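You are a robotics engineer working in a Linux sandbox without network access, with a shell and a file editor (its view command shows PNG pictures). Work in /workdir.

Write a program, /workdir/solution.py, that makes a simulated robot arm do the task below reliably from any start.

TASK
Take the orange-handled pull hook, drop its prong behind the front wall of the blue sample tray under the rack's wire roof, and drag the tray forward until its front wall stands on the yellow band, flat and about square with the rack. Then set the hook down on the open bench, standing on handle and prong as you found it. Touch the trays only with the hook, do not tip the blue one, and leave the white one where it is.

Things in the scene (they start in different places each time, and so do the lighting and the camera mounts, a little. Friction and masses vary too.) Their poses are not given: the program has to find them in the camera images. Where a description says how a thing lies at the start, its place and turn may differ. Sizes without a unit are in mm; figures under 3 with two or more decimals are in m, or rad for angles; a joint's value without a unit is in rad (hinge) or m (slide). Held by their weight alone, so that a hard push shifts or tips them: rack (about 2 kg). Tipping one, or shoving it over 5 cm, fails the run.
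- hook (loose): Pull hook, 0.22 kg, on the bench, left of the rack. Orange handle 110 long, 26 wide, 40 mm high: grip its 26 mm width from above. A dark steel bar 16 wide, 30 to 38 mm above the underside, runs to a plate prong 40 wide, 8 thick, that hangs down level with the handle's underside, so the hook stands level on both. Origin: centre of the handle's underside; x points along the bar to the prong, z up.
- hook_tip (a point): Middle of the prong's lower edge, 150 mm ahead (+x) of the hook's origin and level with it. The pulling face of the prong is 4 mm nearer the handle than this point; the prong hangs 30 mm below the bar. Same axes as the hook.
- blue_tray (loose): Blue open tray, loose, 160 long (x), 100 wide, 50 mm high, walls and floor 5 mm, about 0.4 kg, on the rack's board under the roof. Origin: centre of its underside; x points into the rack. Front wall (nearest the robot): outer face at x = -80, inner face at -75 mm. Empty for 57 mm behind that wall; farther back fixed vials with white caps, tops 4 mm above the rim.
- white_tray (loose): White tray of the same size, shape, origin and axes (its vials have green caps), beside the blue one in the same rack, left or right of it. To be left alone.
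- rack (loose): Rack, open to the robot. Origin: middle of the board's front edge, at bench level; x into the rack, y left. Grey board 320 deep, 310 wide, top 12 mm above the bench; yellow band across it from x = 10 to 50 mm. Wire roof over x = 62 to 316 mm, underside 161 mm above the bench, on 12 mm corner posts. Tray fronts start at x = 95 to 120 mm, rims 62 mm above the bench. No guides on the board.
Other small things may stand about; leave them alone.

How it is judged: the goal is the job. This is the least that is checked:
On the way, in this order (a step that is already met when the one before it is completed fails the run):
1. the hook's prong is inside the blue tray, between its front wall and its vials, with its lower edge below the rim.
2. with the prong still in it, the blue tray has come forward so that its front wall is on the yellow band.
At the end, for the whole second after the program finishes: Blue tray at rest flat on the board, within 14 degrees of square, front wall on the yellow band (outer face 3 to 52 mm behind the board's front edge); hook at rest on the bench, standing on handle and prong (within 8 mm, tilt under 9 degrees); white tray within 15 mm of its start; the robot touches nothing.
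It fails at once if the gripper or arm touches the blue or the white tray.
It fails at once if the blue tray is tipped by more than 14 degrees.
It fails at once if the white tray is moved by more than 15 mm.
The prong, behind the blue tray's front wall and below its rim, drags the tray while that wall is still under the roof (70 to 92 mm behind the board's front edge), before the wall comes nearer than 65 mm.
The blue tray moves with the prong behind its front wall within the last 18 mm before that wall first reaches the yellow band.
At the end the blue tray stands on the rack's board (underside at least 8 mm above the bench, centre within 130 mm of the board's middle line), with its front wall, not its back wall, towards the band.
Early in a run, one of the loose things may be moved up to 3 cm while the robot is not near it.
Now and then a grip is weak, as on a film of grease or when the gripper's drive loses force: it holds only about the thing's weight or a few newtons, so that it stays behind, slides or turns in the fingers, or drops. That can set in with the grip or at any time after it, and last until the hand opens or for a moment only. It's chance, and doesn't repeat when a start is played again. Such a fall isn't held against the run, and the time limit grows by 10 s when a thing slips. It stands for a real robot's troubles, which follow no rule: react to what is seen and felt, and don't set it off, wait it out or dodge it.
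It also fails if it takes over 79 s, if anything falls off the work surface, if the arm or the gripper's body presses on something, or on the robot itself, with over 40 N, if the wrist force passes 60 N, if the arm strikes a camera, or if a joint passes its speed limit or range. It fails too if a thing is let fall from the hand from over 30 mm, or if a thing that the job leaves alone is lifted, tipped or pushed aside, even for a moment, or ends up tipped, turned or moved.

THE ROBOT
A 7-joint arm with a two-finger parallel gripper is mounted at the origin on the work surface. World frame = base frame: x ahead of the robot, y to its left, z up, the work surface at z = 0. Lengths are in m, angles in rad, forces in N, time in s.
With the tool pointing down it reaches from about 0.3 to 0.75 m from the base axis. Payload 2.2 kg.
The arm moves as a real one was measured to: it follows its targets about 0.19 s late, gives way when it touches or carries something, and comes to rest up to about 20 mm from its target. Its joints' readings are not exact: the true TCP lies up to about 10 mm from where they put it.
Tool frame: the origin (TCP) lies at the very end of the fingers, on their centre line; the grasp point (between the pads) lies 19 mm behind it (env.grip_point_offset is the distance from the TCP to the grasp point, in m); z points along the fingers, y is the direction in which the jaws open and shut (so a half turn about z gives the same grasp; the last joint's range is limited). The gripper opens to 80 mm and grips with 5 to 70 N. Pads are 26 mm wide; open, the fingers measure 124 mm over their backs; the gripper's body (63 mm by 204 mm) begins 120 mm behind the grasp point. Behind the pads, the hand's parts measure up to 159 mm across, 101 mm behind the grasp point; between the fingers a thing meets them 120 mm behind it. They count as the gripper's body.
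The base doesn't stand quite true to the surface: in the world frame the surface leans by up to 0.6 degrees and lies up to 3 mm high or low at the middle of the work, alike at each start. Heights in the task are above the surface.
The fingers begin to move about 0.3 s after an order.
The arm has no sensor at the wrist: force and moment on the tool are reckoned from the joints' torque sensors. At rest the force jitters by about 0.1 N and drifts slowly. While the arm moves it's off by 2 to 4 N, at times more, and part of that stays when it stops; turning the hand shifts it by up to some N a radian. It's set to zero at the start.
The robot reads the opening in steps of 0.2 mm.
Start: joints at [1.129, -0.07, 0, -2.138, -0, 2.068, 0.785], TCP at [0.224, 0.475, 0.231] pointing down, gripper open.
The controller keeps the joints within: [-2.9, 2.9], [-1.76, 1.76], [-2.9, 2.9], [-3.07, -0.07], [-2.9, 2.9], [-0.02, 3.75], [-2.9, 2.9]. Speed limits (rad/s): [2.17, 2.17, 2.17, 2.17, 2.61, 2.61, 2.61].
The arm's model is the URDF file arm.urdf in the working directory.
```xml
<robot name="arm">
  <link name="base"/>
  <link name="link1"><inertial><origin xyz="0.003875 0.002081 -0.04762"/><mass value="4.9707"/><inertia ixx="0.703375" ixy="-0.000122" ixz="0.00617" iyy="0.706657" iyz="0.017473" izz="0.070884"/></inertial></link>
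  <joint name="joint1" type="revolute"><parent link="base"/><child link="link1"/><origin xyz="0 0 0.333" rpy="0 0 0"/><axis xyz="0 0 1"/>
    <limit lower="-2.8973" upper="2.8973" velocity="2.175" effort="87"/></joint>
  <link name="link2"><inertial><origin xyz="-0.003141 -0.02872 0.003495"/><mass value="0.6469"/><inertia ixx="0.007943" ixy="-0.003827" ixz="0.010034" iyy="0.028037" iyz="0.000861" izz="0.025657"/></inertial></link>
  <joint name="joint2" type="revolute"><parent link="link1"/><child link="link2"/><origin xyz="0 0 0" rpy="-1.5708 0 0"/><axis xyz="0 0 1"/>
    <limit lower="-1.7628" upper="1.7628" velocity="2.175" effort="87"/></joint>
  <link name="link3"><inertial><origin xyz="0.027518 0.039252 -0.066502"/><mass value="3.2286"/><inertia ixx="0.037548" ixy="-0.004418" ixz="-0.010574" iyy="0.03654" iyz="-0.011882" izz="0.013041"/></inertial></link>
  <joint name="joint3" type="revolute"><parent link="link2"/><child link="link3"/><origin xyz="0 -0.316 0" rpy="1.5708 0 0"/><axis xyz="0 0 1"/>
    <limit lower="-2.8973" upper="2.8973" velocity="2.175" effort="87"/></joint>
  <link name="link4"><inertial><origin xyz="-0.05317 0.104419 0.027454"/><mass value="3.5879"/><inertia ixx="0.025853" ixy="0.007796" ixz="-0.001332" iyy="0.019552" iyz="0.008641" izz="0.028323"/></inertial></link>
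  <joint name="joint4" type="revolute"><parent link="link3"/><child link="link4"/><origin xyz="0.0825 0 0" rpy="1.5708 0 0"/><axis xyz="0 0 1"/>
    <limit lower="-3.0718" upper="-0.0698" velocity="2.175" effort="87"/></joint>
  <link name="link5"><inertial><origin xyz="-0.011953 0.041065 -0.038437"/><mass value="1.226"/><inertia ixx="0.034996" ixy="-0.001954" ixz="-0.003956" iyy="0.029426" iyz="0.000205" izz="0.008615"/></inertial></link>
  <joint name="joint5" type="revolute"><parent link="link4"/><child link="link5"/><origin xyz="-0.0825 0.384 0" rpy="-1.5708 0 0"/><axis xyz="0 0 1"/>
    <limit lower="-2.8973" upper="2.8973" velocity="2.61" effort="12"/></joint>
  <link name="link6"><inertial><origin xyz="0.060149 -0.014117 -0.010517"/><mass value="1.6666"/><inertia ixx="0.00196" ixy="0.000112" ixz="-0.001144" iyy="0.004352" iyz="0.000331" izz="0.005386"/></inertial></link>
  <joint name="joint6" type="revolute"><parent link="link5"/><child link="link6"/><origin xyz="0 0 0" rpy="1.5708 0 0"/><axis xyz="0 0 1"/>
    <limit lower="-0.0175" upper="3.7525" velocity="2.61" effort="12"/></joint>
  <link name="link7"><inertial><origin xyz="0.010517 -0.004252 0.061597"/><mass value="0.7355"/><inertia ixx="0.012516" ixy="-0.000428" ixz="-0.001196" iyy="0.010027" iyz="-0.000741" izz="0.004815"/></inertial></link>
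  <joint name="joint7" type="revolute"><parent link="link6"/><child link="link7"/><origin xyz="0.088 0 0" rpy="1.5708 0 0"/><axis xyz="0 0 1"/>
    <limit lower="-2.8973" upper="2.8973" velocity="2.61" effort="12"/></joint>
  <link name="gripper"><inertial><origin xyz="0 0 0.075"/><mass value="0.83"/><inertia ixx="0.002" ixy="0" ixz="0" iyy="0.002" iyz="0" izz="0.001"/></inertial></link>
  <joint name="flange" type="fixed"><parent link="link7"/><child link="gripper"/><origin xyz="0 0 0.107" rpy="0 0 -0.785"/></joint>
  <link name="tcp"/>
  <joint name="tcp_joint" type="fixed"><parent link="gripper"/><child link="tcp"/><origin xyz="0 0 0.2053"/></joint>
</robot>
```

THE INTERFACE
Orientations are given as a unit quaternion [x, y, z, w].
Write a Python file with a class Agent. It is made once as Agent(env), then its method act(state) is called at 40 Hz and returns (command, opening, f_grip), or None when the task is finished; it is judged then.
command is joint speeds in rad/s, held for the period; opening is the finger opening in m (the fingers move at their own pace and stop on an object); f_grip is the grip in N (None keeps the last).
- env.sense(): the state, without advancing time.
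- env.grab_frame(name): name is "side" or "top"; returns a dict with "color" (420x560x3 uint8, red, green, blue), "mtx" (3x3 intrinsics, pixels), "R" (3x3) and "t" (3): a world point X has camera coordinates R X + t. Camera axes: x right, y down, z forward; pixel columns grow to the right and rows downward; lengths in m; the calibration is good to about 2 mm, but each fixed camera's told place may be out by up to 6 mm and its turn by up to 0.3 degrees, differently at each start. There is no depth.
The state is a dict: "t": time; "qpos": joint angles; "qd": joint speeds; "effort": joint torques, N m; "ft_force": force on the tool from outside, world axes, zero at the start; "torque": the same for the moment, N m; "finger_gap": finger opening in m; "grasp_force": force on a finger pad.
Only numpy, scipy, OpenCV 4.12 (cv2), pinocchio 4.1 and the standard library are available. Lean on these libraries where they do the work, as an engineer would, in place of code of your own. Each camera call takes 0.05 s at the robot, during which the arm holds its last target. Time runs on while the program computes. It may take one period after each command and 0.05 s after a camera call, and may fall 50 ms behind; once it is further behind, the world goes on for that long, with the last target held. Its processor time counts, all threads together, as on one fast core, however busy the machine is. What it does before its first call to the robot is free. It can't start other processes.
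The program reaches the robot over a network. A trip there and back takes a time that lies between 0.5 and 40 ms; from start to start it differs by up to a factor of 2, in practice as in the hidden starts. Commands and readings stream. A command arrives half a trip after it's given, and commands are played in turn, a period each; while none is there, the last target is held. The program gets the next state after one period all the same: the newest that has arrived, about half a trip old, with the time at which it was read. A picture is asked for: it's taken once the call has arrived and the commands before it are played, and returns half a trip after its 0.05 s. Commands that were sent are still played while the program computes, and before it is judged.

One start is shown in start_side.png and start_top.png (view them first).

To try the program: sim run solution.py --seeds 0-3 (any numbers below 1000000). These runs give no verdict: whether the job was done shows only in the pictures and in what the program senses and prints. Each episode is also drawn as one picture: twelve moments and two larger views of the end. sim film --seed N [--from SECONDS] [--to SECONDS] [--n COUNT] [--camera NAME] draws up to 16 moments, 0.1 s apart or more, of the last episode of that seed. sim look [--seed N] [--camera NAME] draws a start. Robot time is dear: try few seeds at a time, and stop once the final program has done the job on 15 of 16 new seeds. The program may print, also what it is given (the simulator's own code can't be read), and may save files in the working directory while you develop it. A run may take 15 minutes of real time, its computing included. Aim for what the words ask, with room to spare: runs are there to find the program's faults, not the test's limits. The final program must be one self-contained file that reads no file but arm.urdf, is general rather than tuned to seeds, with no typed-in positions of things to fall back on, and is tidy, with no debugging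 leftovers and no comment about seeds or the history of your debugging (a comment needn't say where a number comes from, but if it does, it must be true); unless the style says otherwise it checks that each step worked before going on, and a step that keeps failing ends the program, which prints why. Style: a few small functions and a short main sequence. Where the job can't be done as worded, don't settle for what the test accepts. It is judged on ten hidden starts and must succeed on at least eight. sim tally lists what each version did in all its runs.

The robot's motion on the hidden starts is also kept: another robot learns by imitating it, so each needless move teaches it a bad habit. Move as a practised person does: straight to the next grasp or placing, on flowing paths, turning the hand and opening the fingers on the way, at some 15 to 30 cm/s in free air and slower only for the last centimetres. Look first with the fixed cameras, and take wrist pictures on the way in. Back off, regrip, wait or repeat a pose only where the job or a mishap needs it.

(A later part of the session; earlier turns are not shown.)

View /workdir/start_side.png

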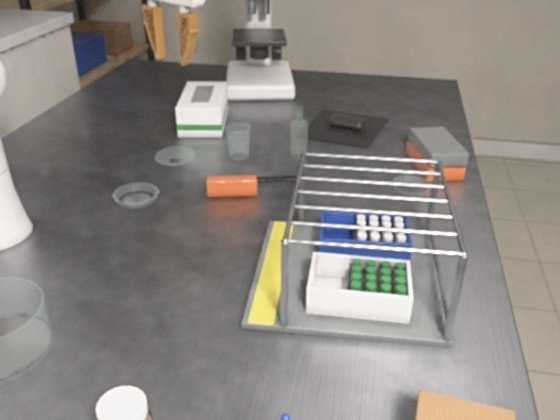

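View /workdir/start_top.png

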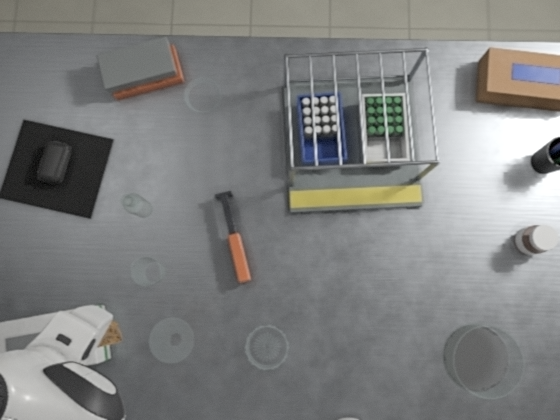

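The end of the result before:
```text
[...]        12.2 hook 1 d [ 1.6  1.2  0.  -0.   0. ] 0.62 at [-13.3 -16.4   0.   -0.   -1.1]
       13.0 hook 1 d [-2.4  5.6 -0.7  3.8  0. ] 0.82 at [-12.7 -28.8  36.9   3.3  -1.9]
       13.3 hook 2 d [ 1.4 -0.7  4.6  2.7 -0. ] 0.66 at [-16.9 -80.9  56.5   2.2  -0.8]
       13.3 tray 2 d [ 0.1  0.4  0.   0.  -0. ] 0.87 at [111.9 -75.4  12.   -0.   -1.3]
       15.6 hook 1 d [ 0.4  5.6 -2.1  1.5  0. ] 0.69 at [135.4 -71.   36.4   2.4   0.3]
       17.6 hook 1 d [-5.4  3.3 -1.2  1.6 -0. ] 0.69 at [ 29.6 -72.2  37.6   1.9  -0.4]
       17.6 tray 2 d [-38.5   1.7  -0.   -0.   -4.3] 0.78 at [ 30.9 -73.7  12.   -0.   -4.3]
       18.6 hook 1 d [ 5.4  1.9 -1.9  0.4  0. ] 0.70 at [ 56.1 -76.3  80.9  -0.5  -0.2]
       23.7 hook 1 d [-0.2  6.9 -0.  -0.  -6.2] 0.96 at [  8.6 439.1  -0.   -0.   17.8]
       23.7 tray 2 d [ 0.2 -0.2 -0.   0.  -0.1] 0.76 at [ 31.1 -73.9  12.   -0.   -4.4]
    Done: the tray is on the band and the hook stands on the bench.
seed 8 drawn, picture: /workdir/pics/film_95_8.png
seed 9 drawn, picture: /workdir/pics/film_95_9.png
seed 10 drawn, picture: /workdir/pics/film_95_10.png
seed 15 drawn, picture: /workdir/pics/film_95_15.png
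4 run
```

```bash
cd /workdir; sim run solution.py --seeds 100-107 | tee f1.txt
```

```text
seed 100: ran (17.65 s, 0.16 s of it while the program computed)
  peaks (forces smoothed over 0.04 s; joint_speed as a share of its limit): {'wrist_N': 3.43, 'joint_speed': 0.41}
  printed:
    Done: the tray is on the band and the hook stands on the bench.
seed 101: ran (17.77 s, 0.14 s of it while the program computed)
  peaks (forces smoothed over 0.04 s; joint_speed as a share of its limit): {'wrist_N': 3.46, 'joint_speed': 0.36}
  printed:
    Done: the tray is on the band and the hook stands on the bench.
seed 102: ran (17.03 s, 0.17 s of it while the program computed)
  peaks (forces smoothed over 0.04 s; joint_speed as a share of its limit): {'wrist_N': 3.41, 'joint_speed': 0.36}
  printed:
    Done: the tray is on the band and the hook stands on the bench.
seed 103: ran (25.19 s, 0.16 s of it while the program computed)
  peaks (forces smoothed over 0.04 s; joint_speed as a share of its limit): {'wrist_N': 3.88, 'joint_speed': 0.44}
  printed:
    6.7 s: the grip has gone weak
    Done: the tray is on the band and the hook stands on the bench.
seed 104: ran (17.47 s, 0.15 s of it while the program computed)
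  peaks (forces smoothed over 0.04 s; joint_speed as a share of its limit): {'wrist_N': 4.53, 'joint_speed': 0.33}
  printed:
    Done: the tray is on the band and the hook stands on the bench.
seed 105: ran (17.71 s, 0.17 s of it while the program computed)
  peaks (forces smoothed over 0.04 s; joint_speed as a share of its limit): {'wrist_N': 3.45, 'joint_speed': 0.37}
  printed:
    Done: the tray is on the band and the hook stands on the bench.
seed 106: ran (18.05 s, 0.14 s of it while the program computed)
  peaks (forces smoothed over 0.04 s; joint_speed as a share of its limit): {'wrist_N': 3.4, 'joint_speed': 0.3}
  printed:
    Done: the tray is on the band and the hook stands on the bench.
seed 107: ran (16.59 s, 0.14 s of it while the program computed)
  peaks (forces smoothed over 0.04 s; joint_speed as a share of its limit): {'wrist_N': 3.42, 'joint_speed': 0.31}
  printed:
    Done: the tray is on the band and the hook stands on the bench.
seed 100 drawn, picture: /workdir/pics/film_103_100.png
seed 101 drawn, picture: /workdir/pics/film_103_101.png
seed 102 drawn, picture: /workdir/pics/film_103_102.png
seed 103 drawn, picture: /workdir/pics/film_103_103.png
seed 104 drawn, picture: /workdir/pics/film_103_104.png
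seed 105 drawn, picture: /workdir/pics/film_103_105.png
seed 106 drawn, picture: /workdir/pics/film_103_106.png
seed 107 drawn, picture: /workdir/pics/film_103_107.png
8 run
```

```bash
cd /workdir; sim run solution.py --seeds 108-115 | tee f2.txt; python3 - <<'E'
import re,cv2,numpy as np
for n in(1,2):
    ims=[cv2.imread(p)[675:] for p in re.findall(r'picture: (\S+)',open(f'f{n}.txt').read())]
    cv2.imwrite(f'end{n}.png',cv2.resize(np.vstack([np.hstack(ims[i:i+2]) for i in range(0,8,2)]),None,fx=.9,fy=.9,interpolation=cv2.INTER_AREA))
E
```

View /workdir/end1.png

View /workdir/end2.png

View /workdir/pics/film_103_103.png

```text
seed 108: ran (17.39 s, 0.18 s of it while the program computed)
  peaks (forces smoothed over 0.04 s; joint_speed as a share of its limit): {'wrist_N': 3.44, 'joint_speed': 0.31}
  printed:
    Done: the tray is on the band and the hook stands on the bench.
seed 109: ran (27.01 s, 0.29 s of it while the program computed)
  peaks (forces smoothed over 0.04 s; joint_speed as a share of its limit): {'wrist_N': 8.17, 'joint_speed': 0.32}
  printed:
    7.6 s: the grip has gone weak
    Done: the tray is on the band and the hook stands on the bench.
seed 110: ran (18.47 s, 0.17 s of it while the program computed)
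  peaks (forces smoothed over 0.04 s; joint_speed as a share of its limit): {'wrist_N': 3.42, 'joint_speed': 0.29}
  printed:
    Done: the tray is on the band and the hook stands on the bench.
seed 111: ran (18.42 s, 0.17 s of it while the program computed)
  peaks (forces smoothed over 0.04 s; joint_speed as a share of its limit): {'wrist_N': 3.45, 'joint_speed': 0.4}
  printed:
    Done: the tray is on the band and the hook stands on the bench.
seed 112: ran (17.27 s, 0.15 s of it while the program computed)
  peaks (forces smoothed over 0.04 s; joint_speed as a share of its limit): {'wrist_N': 3.45, 'joint_speed': 0.35}
  printed:
    Done: the tray is on the band and the hook stands on the bench.
seed 113: ran (16.39 s, 0.17 s of it while the program computed)
  peaks (forces smoothed over 0.04 s; joint_speed as a share of its limit): {'wrist_N': 3.45, 'joint_speed': 0.29}
  printed:
    Done: the tray is on the band and the hook stands on the bench.
seed 114: ran (18.57 s, 0.15 s of it while the program computed)
  peaks (forces smoothed over 0.04 s; joint_speed as a share of its limit): {'wrist_N': 3.45, 'joint_speed': 0.34}
  printed:
    Done: the tray is on the band and the hook stands on the bench.
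seed 115: ran (17.19 s, 0.17 s of it while the program computed)
  peaks (forces smoothed over 0.04 s; joint_speed as a share of its limit): {'wrist_N': 3.41, 'joint_speed': 0.3}
  printed:
    Done: the tray is on the band and the hook stands on the bench.
seed 108 drawn, picture: /workdir/pics/film_111_108.png
seed 109 drawn, picture: /workdir/pics/film_111_109.png
seed 110 drawn, picture: /workdir/pics/film_111_110.png
seed 111 drawn, picture: /workdir/pics/film_111_111.png
seed 112 drawn, picture: /workdir/pics/film_111_112.png
seed 113 drawn, picture: /workdir/pics/film_111_113.png
seed 114 drawn, picture: /workdir/pics/film_111_114.png
seed 115 drawn, picture: /workdir/pics/film_111_115.png
8 run
```

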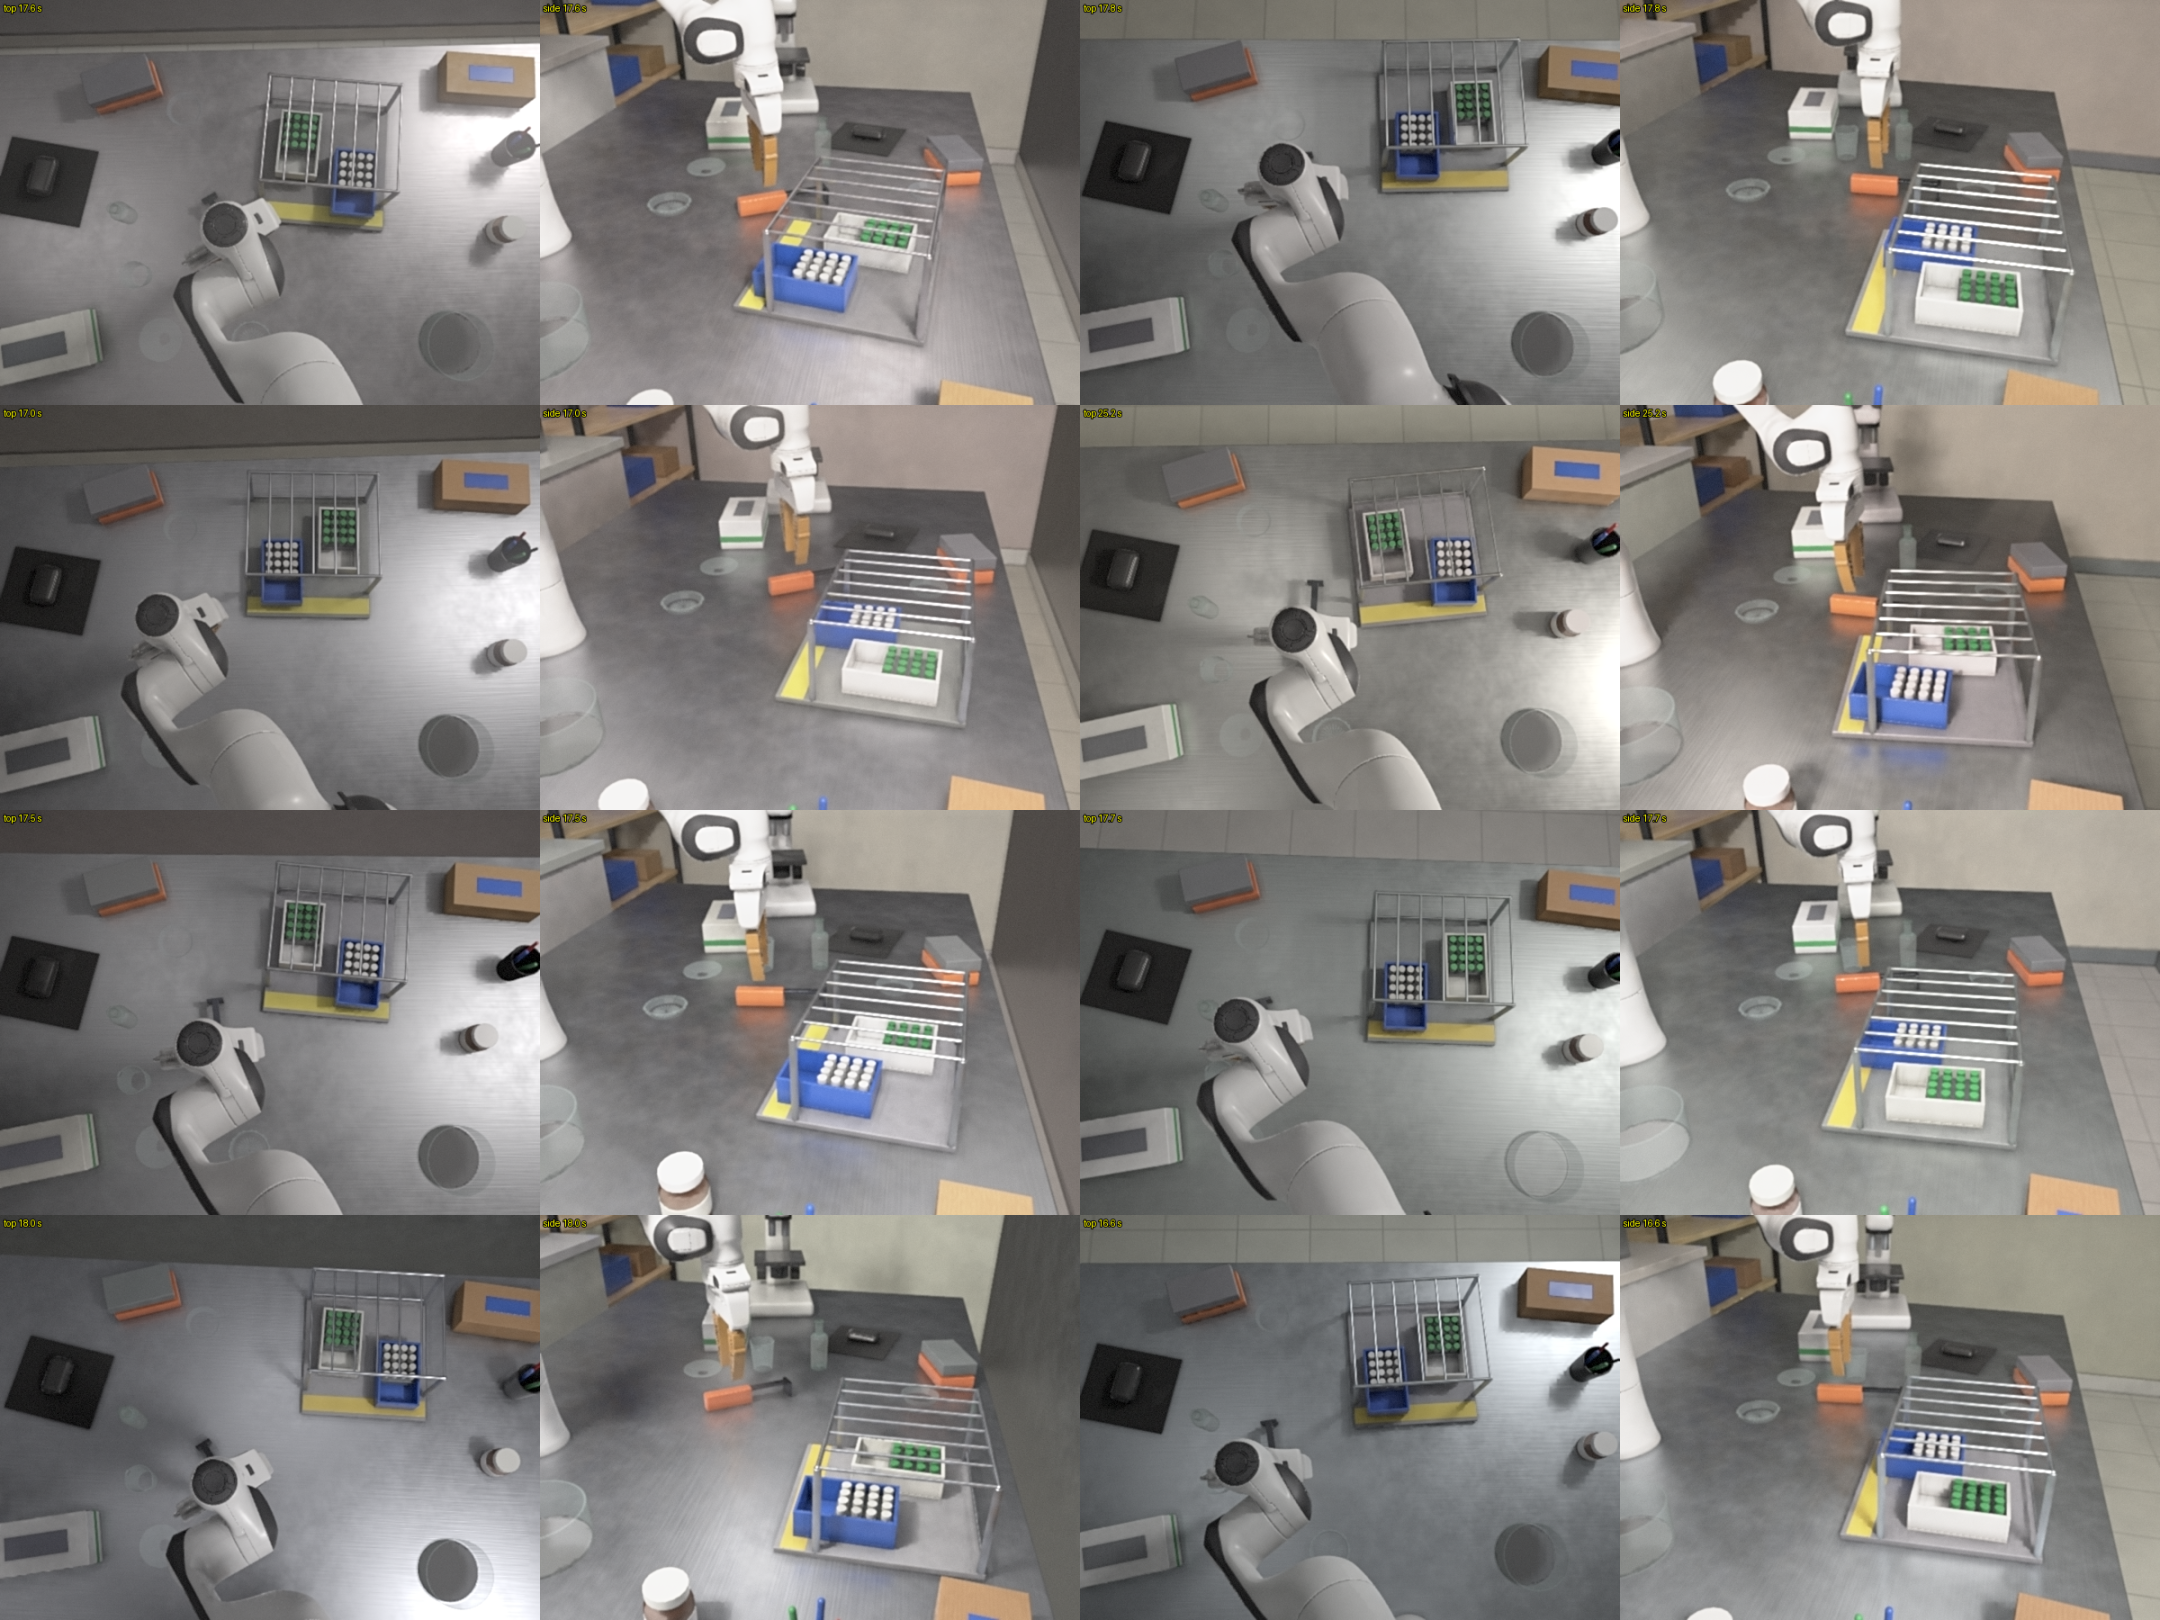

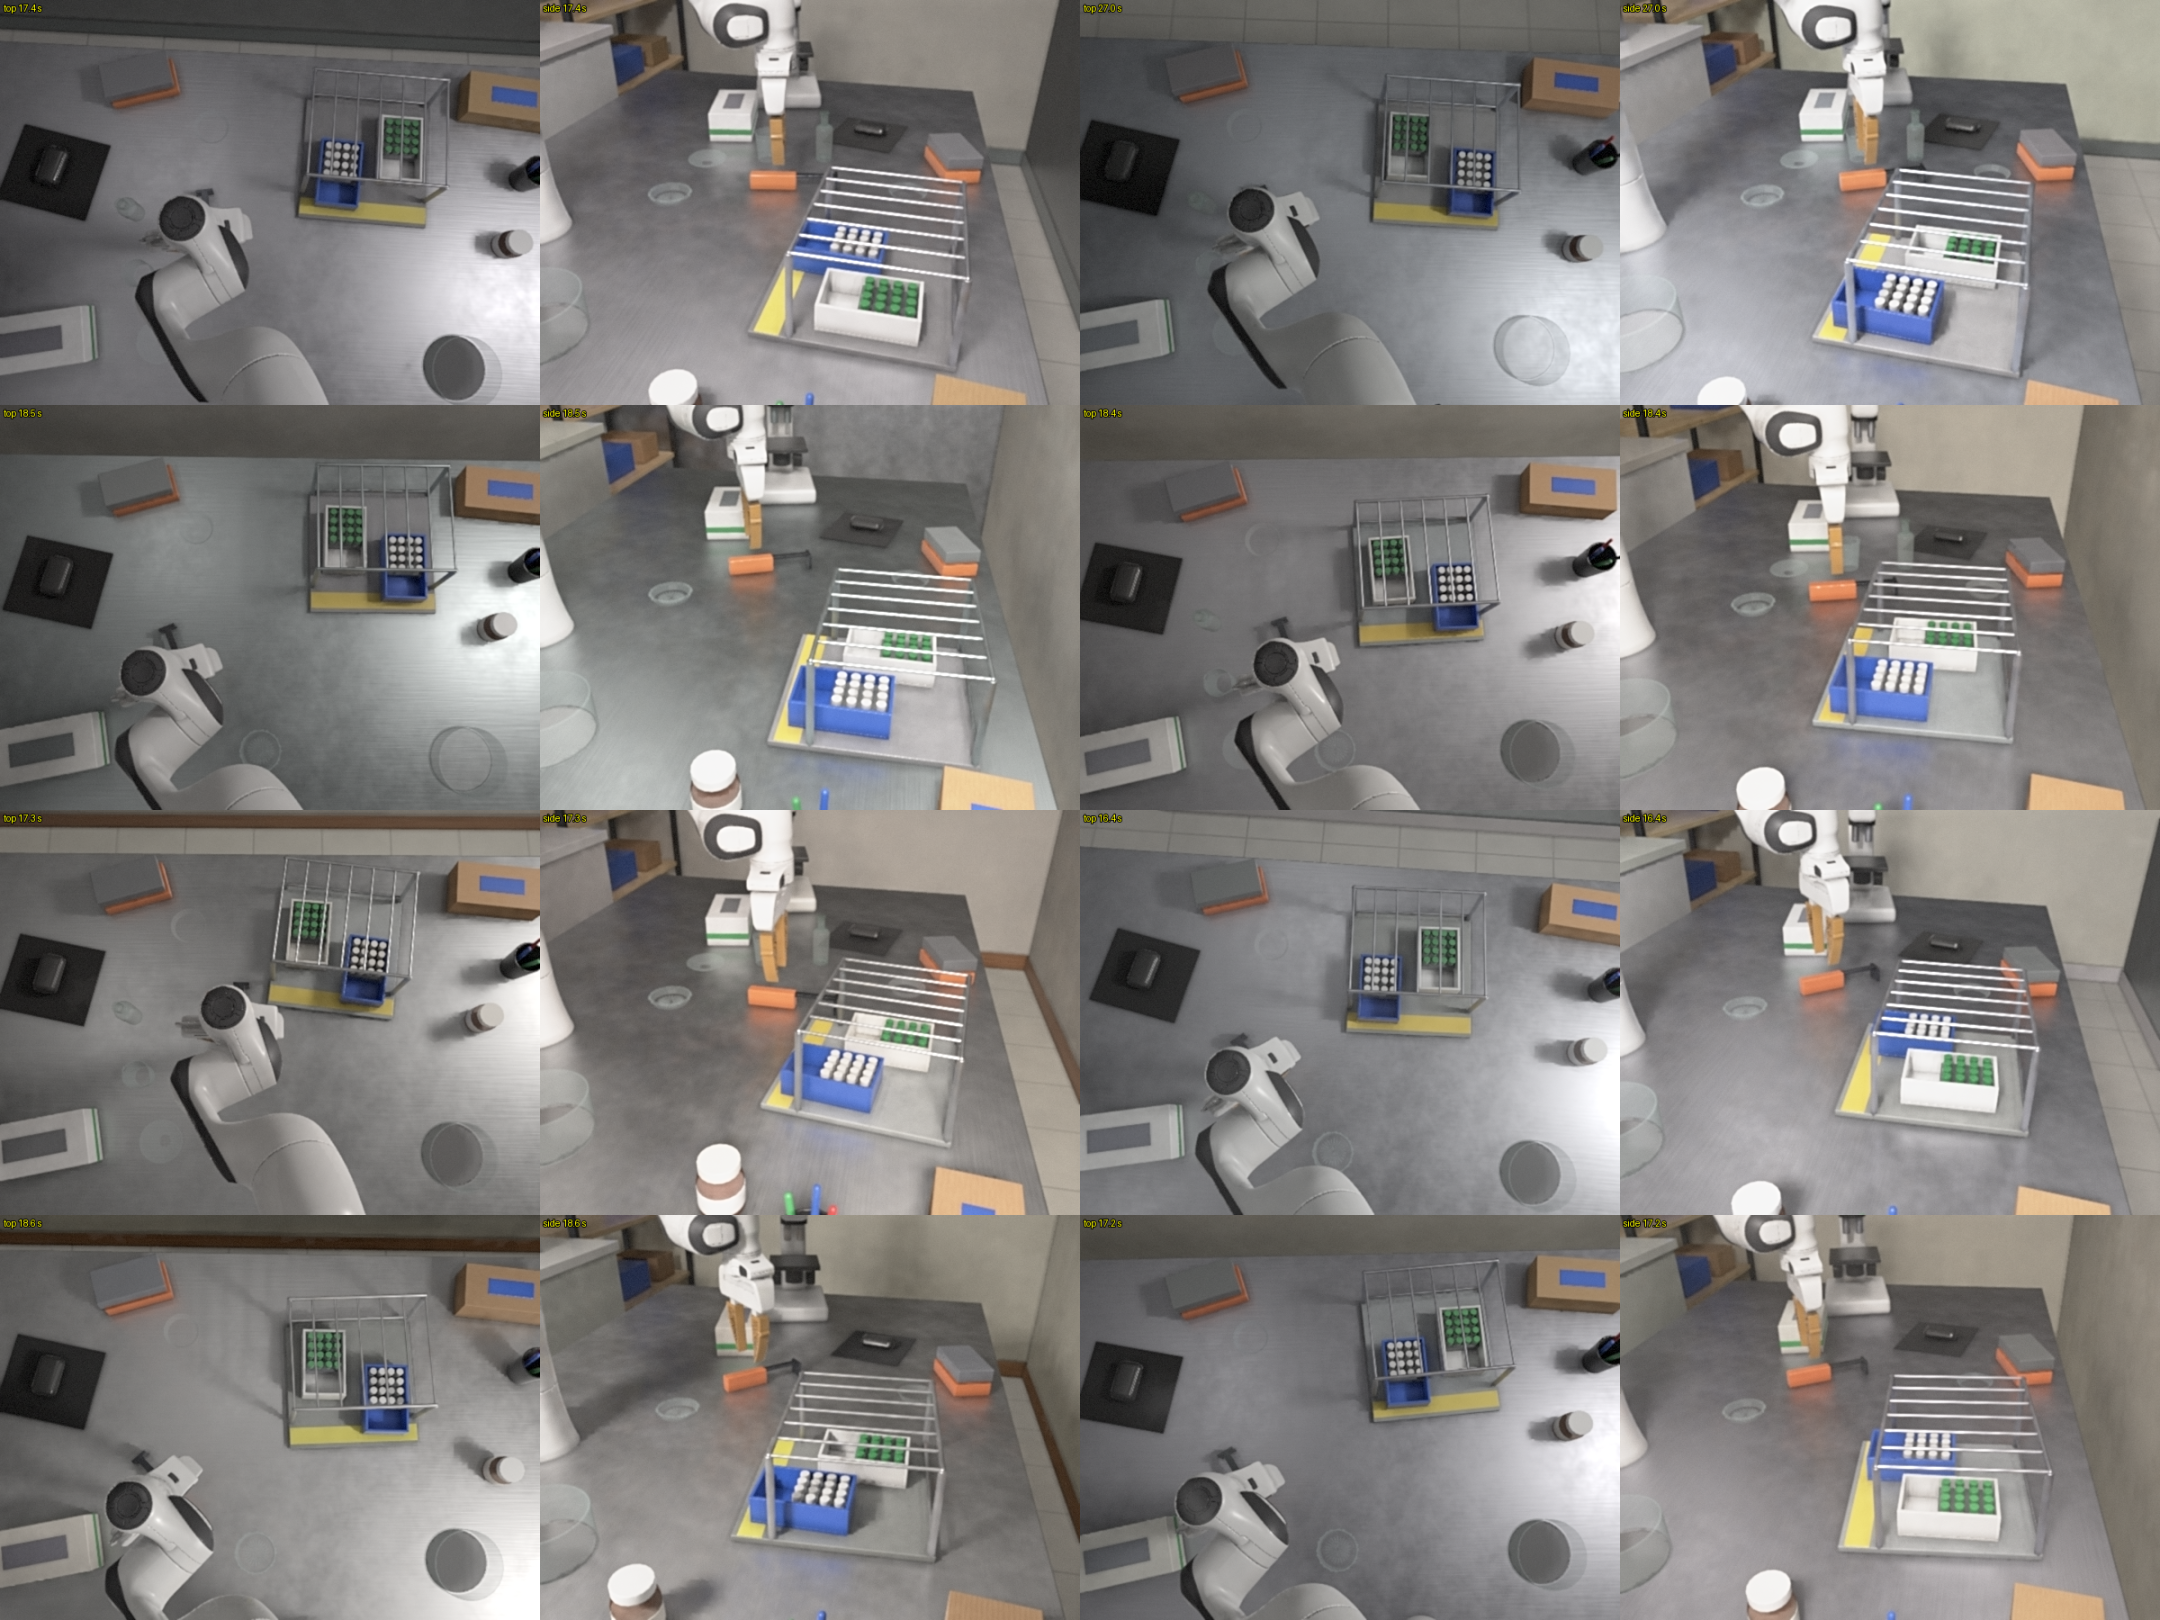

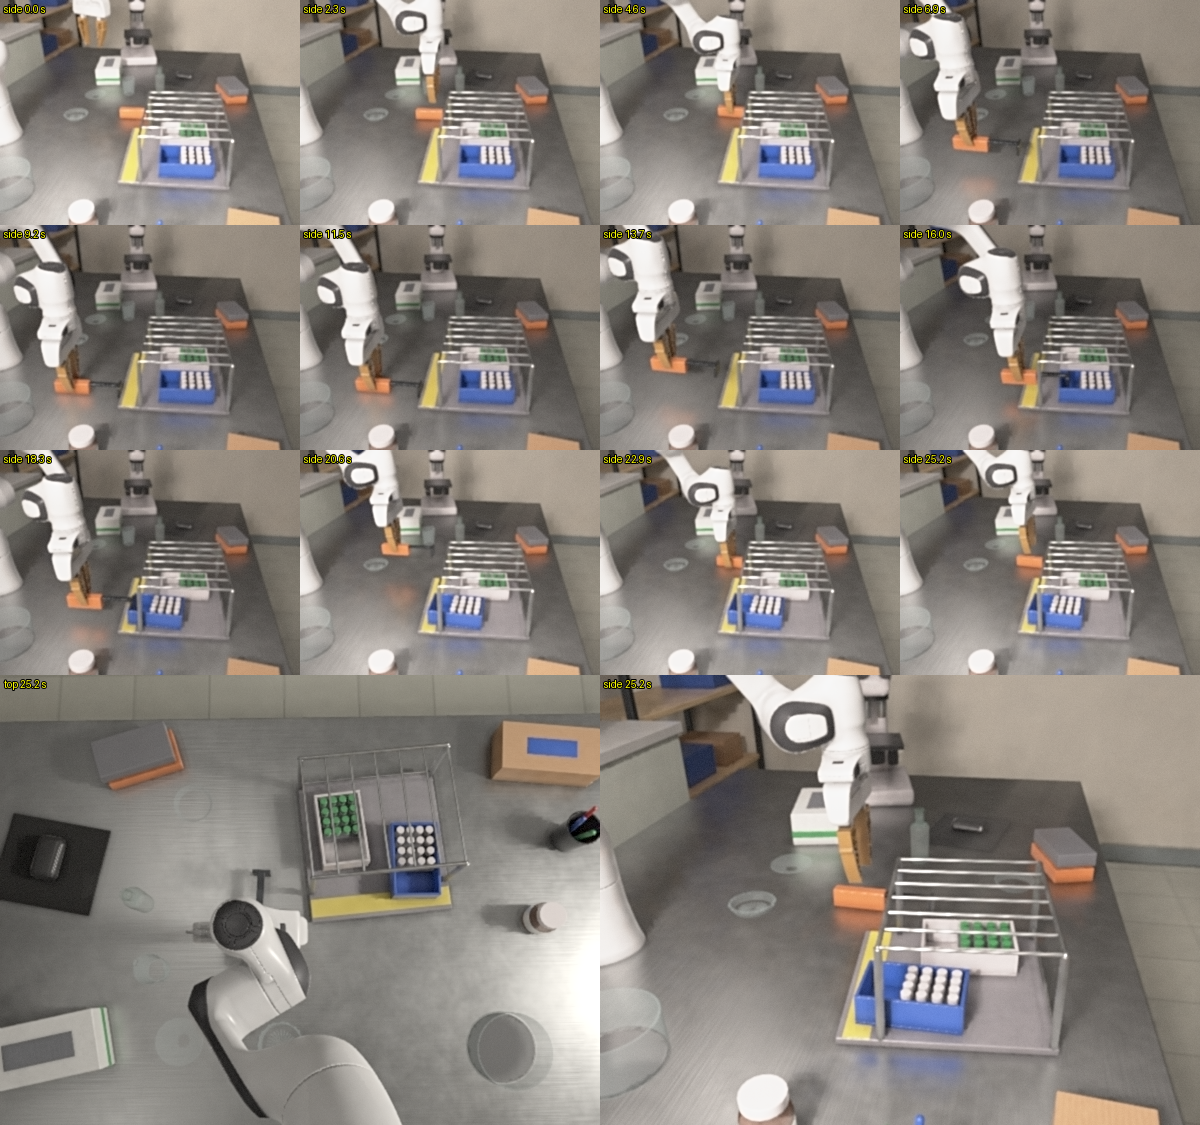

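```bash
cd /workdir; sim film --seed 109 --from 7.2 --to 16.2 --n 16 --camera side; sim tally | tail -8; grep -nE "print|open\(|seed" solution.py; wc -l solution.py; cp $(ls -t pics/part_*_109.png | head -1) z.png
```

View /workdir/z.png

```text
picture: /workdir/pics/part_2_109.png
version 4, dev.py: 4 runs, on seeds 0-3; peak wrist force 4 N, highest fall 0 mm, largest shift of a thing to be left alone 0 mm
version 5, dev.py: 4 runs, on seeds 3-6; peak wrist force 14 N, highest fall 0 mm, largest shift of a thing to be left alone 0 mm
version 6, dev.py: 4 runs, on seeds 7-10; peak wrist force 4 N, highest fall 1 mm, largest shift of a thing to be left alone 0 mm
version 7, dev.py: 4 runs, on seeds 11-14; peak wrist force 5 N, highest fall 35 mm, largest shift of a thing to be left alone 0 mm
version 8, dev.py: 8 runs, on seeds 0-7; peak wrist force 13 N, highest fall 49 mm, largest shift of a thing to be left alone 2 mm
version 9, dev.py: 4 runs, on seeds 27-28,43-44; peak wrist force 4 N, highest fall 0 mm, largest shift of a thing to be left alone 0 mm
version 10, dev.py: 4 runs, on seeds 8-10,15; peak wrist force 7 N, highest fall 28 mm, largest shift of a thing to be left alone 0 mm
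version 11, solution.py as it stands: 16 runs, on seeds 100-115; peak wrist force 8 N, highest fall 1 mm, largest shift of a thing to be left alone 0 mm
287:                print("Done: the tray is on the band and the hook stands on the bench.")
290:                print(f"{self.state['t']:.1f} s: {mishap}")
291:        print(f"Giving up after {ATTEMPTS} attempts.")
540 solution.py
```

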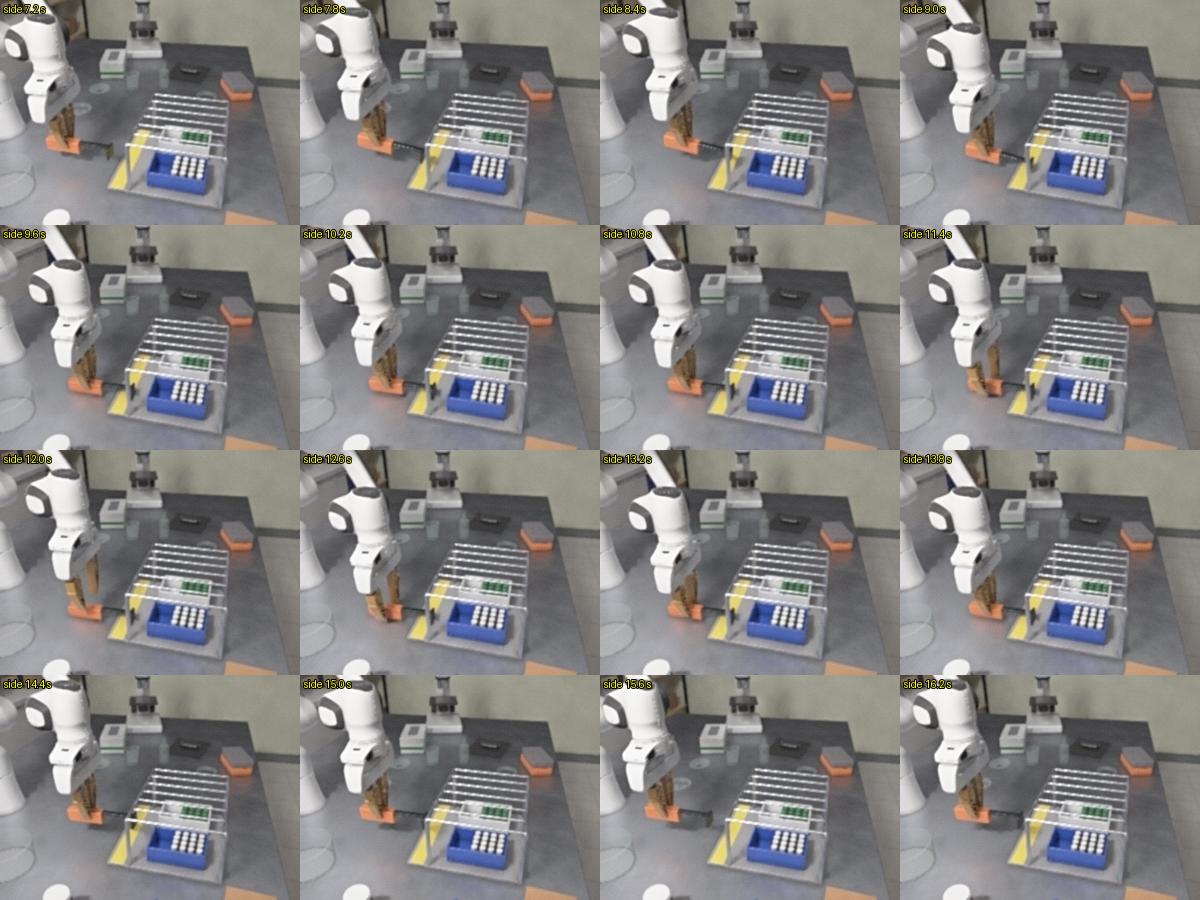

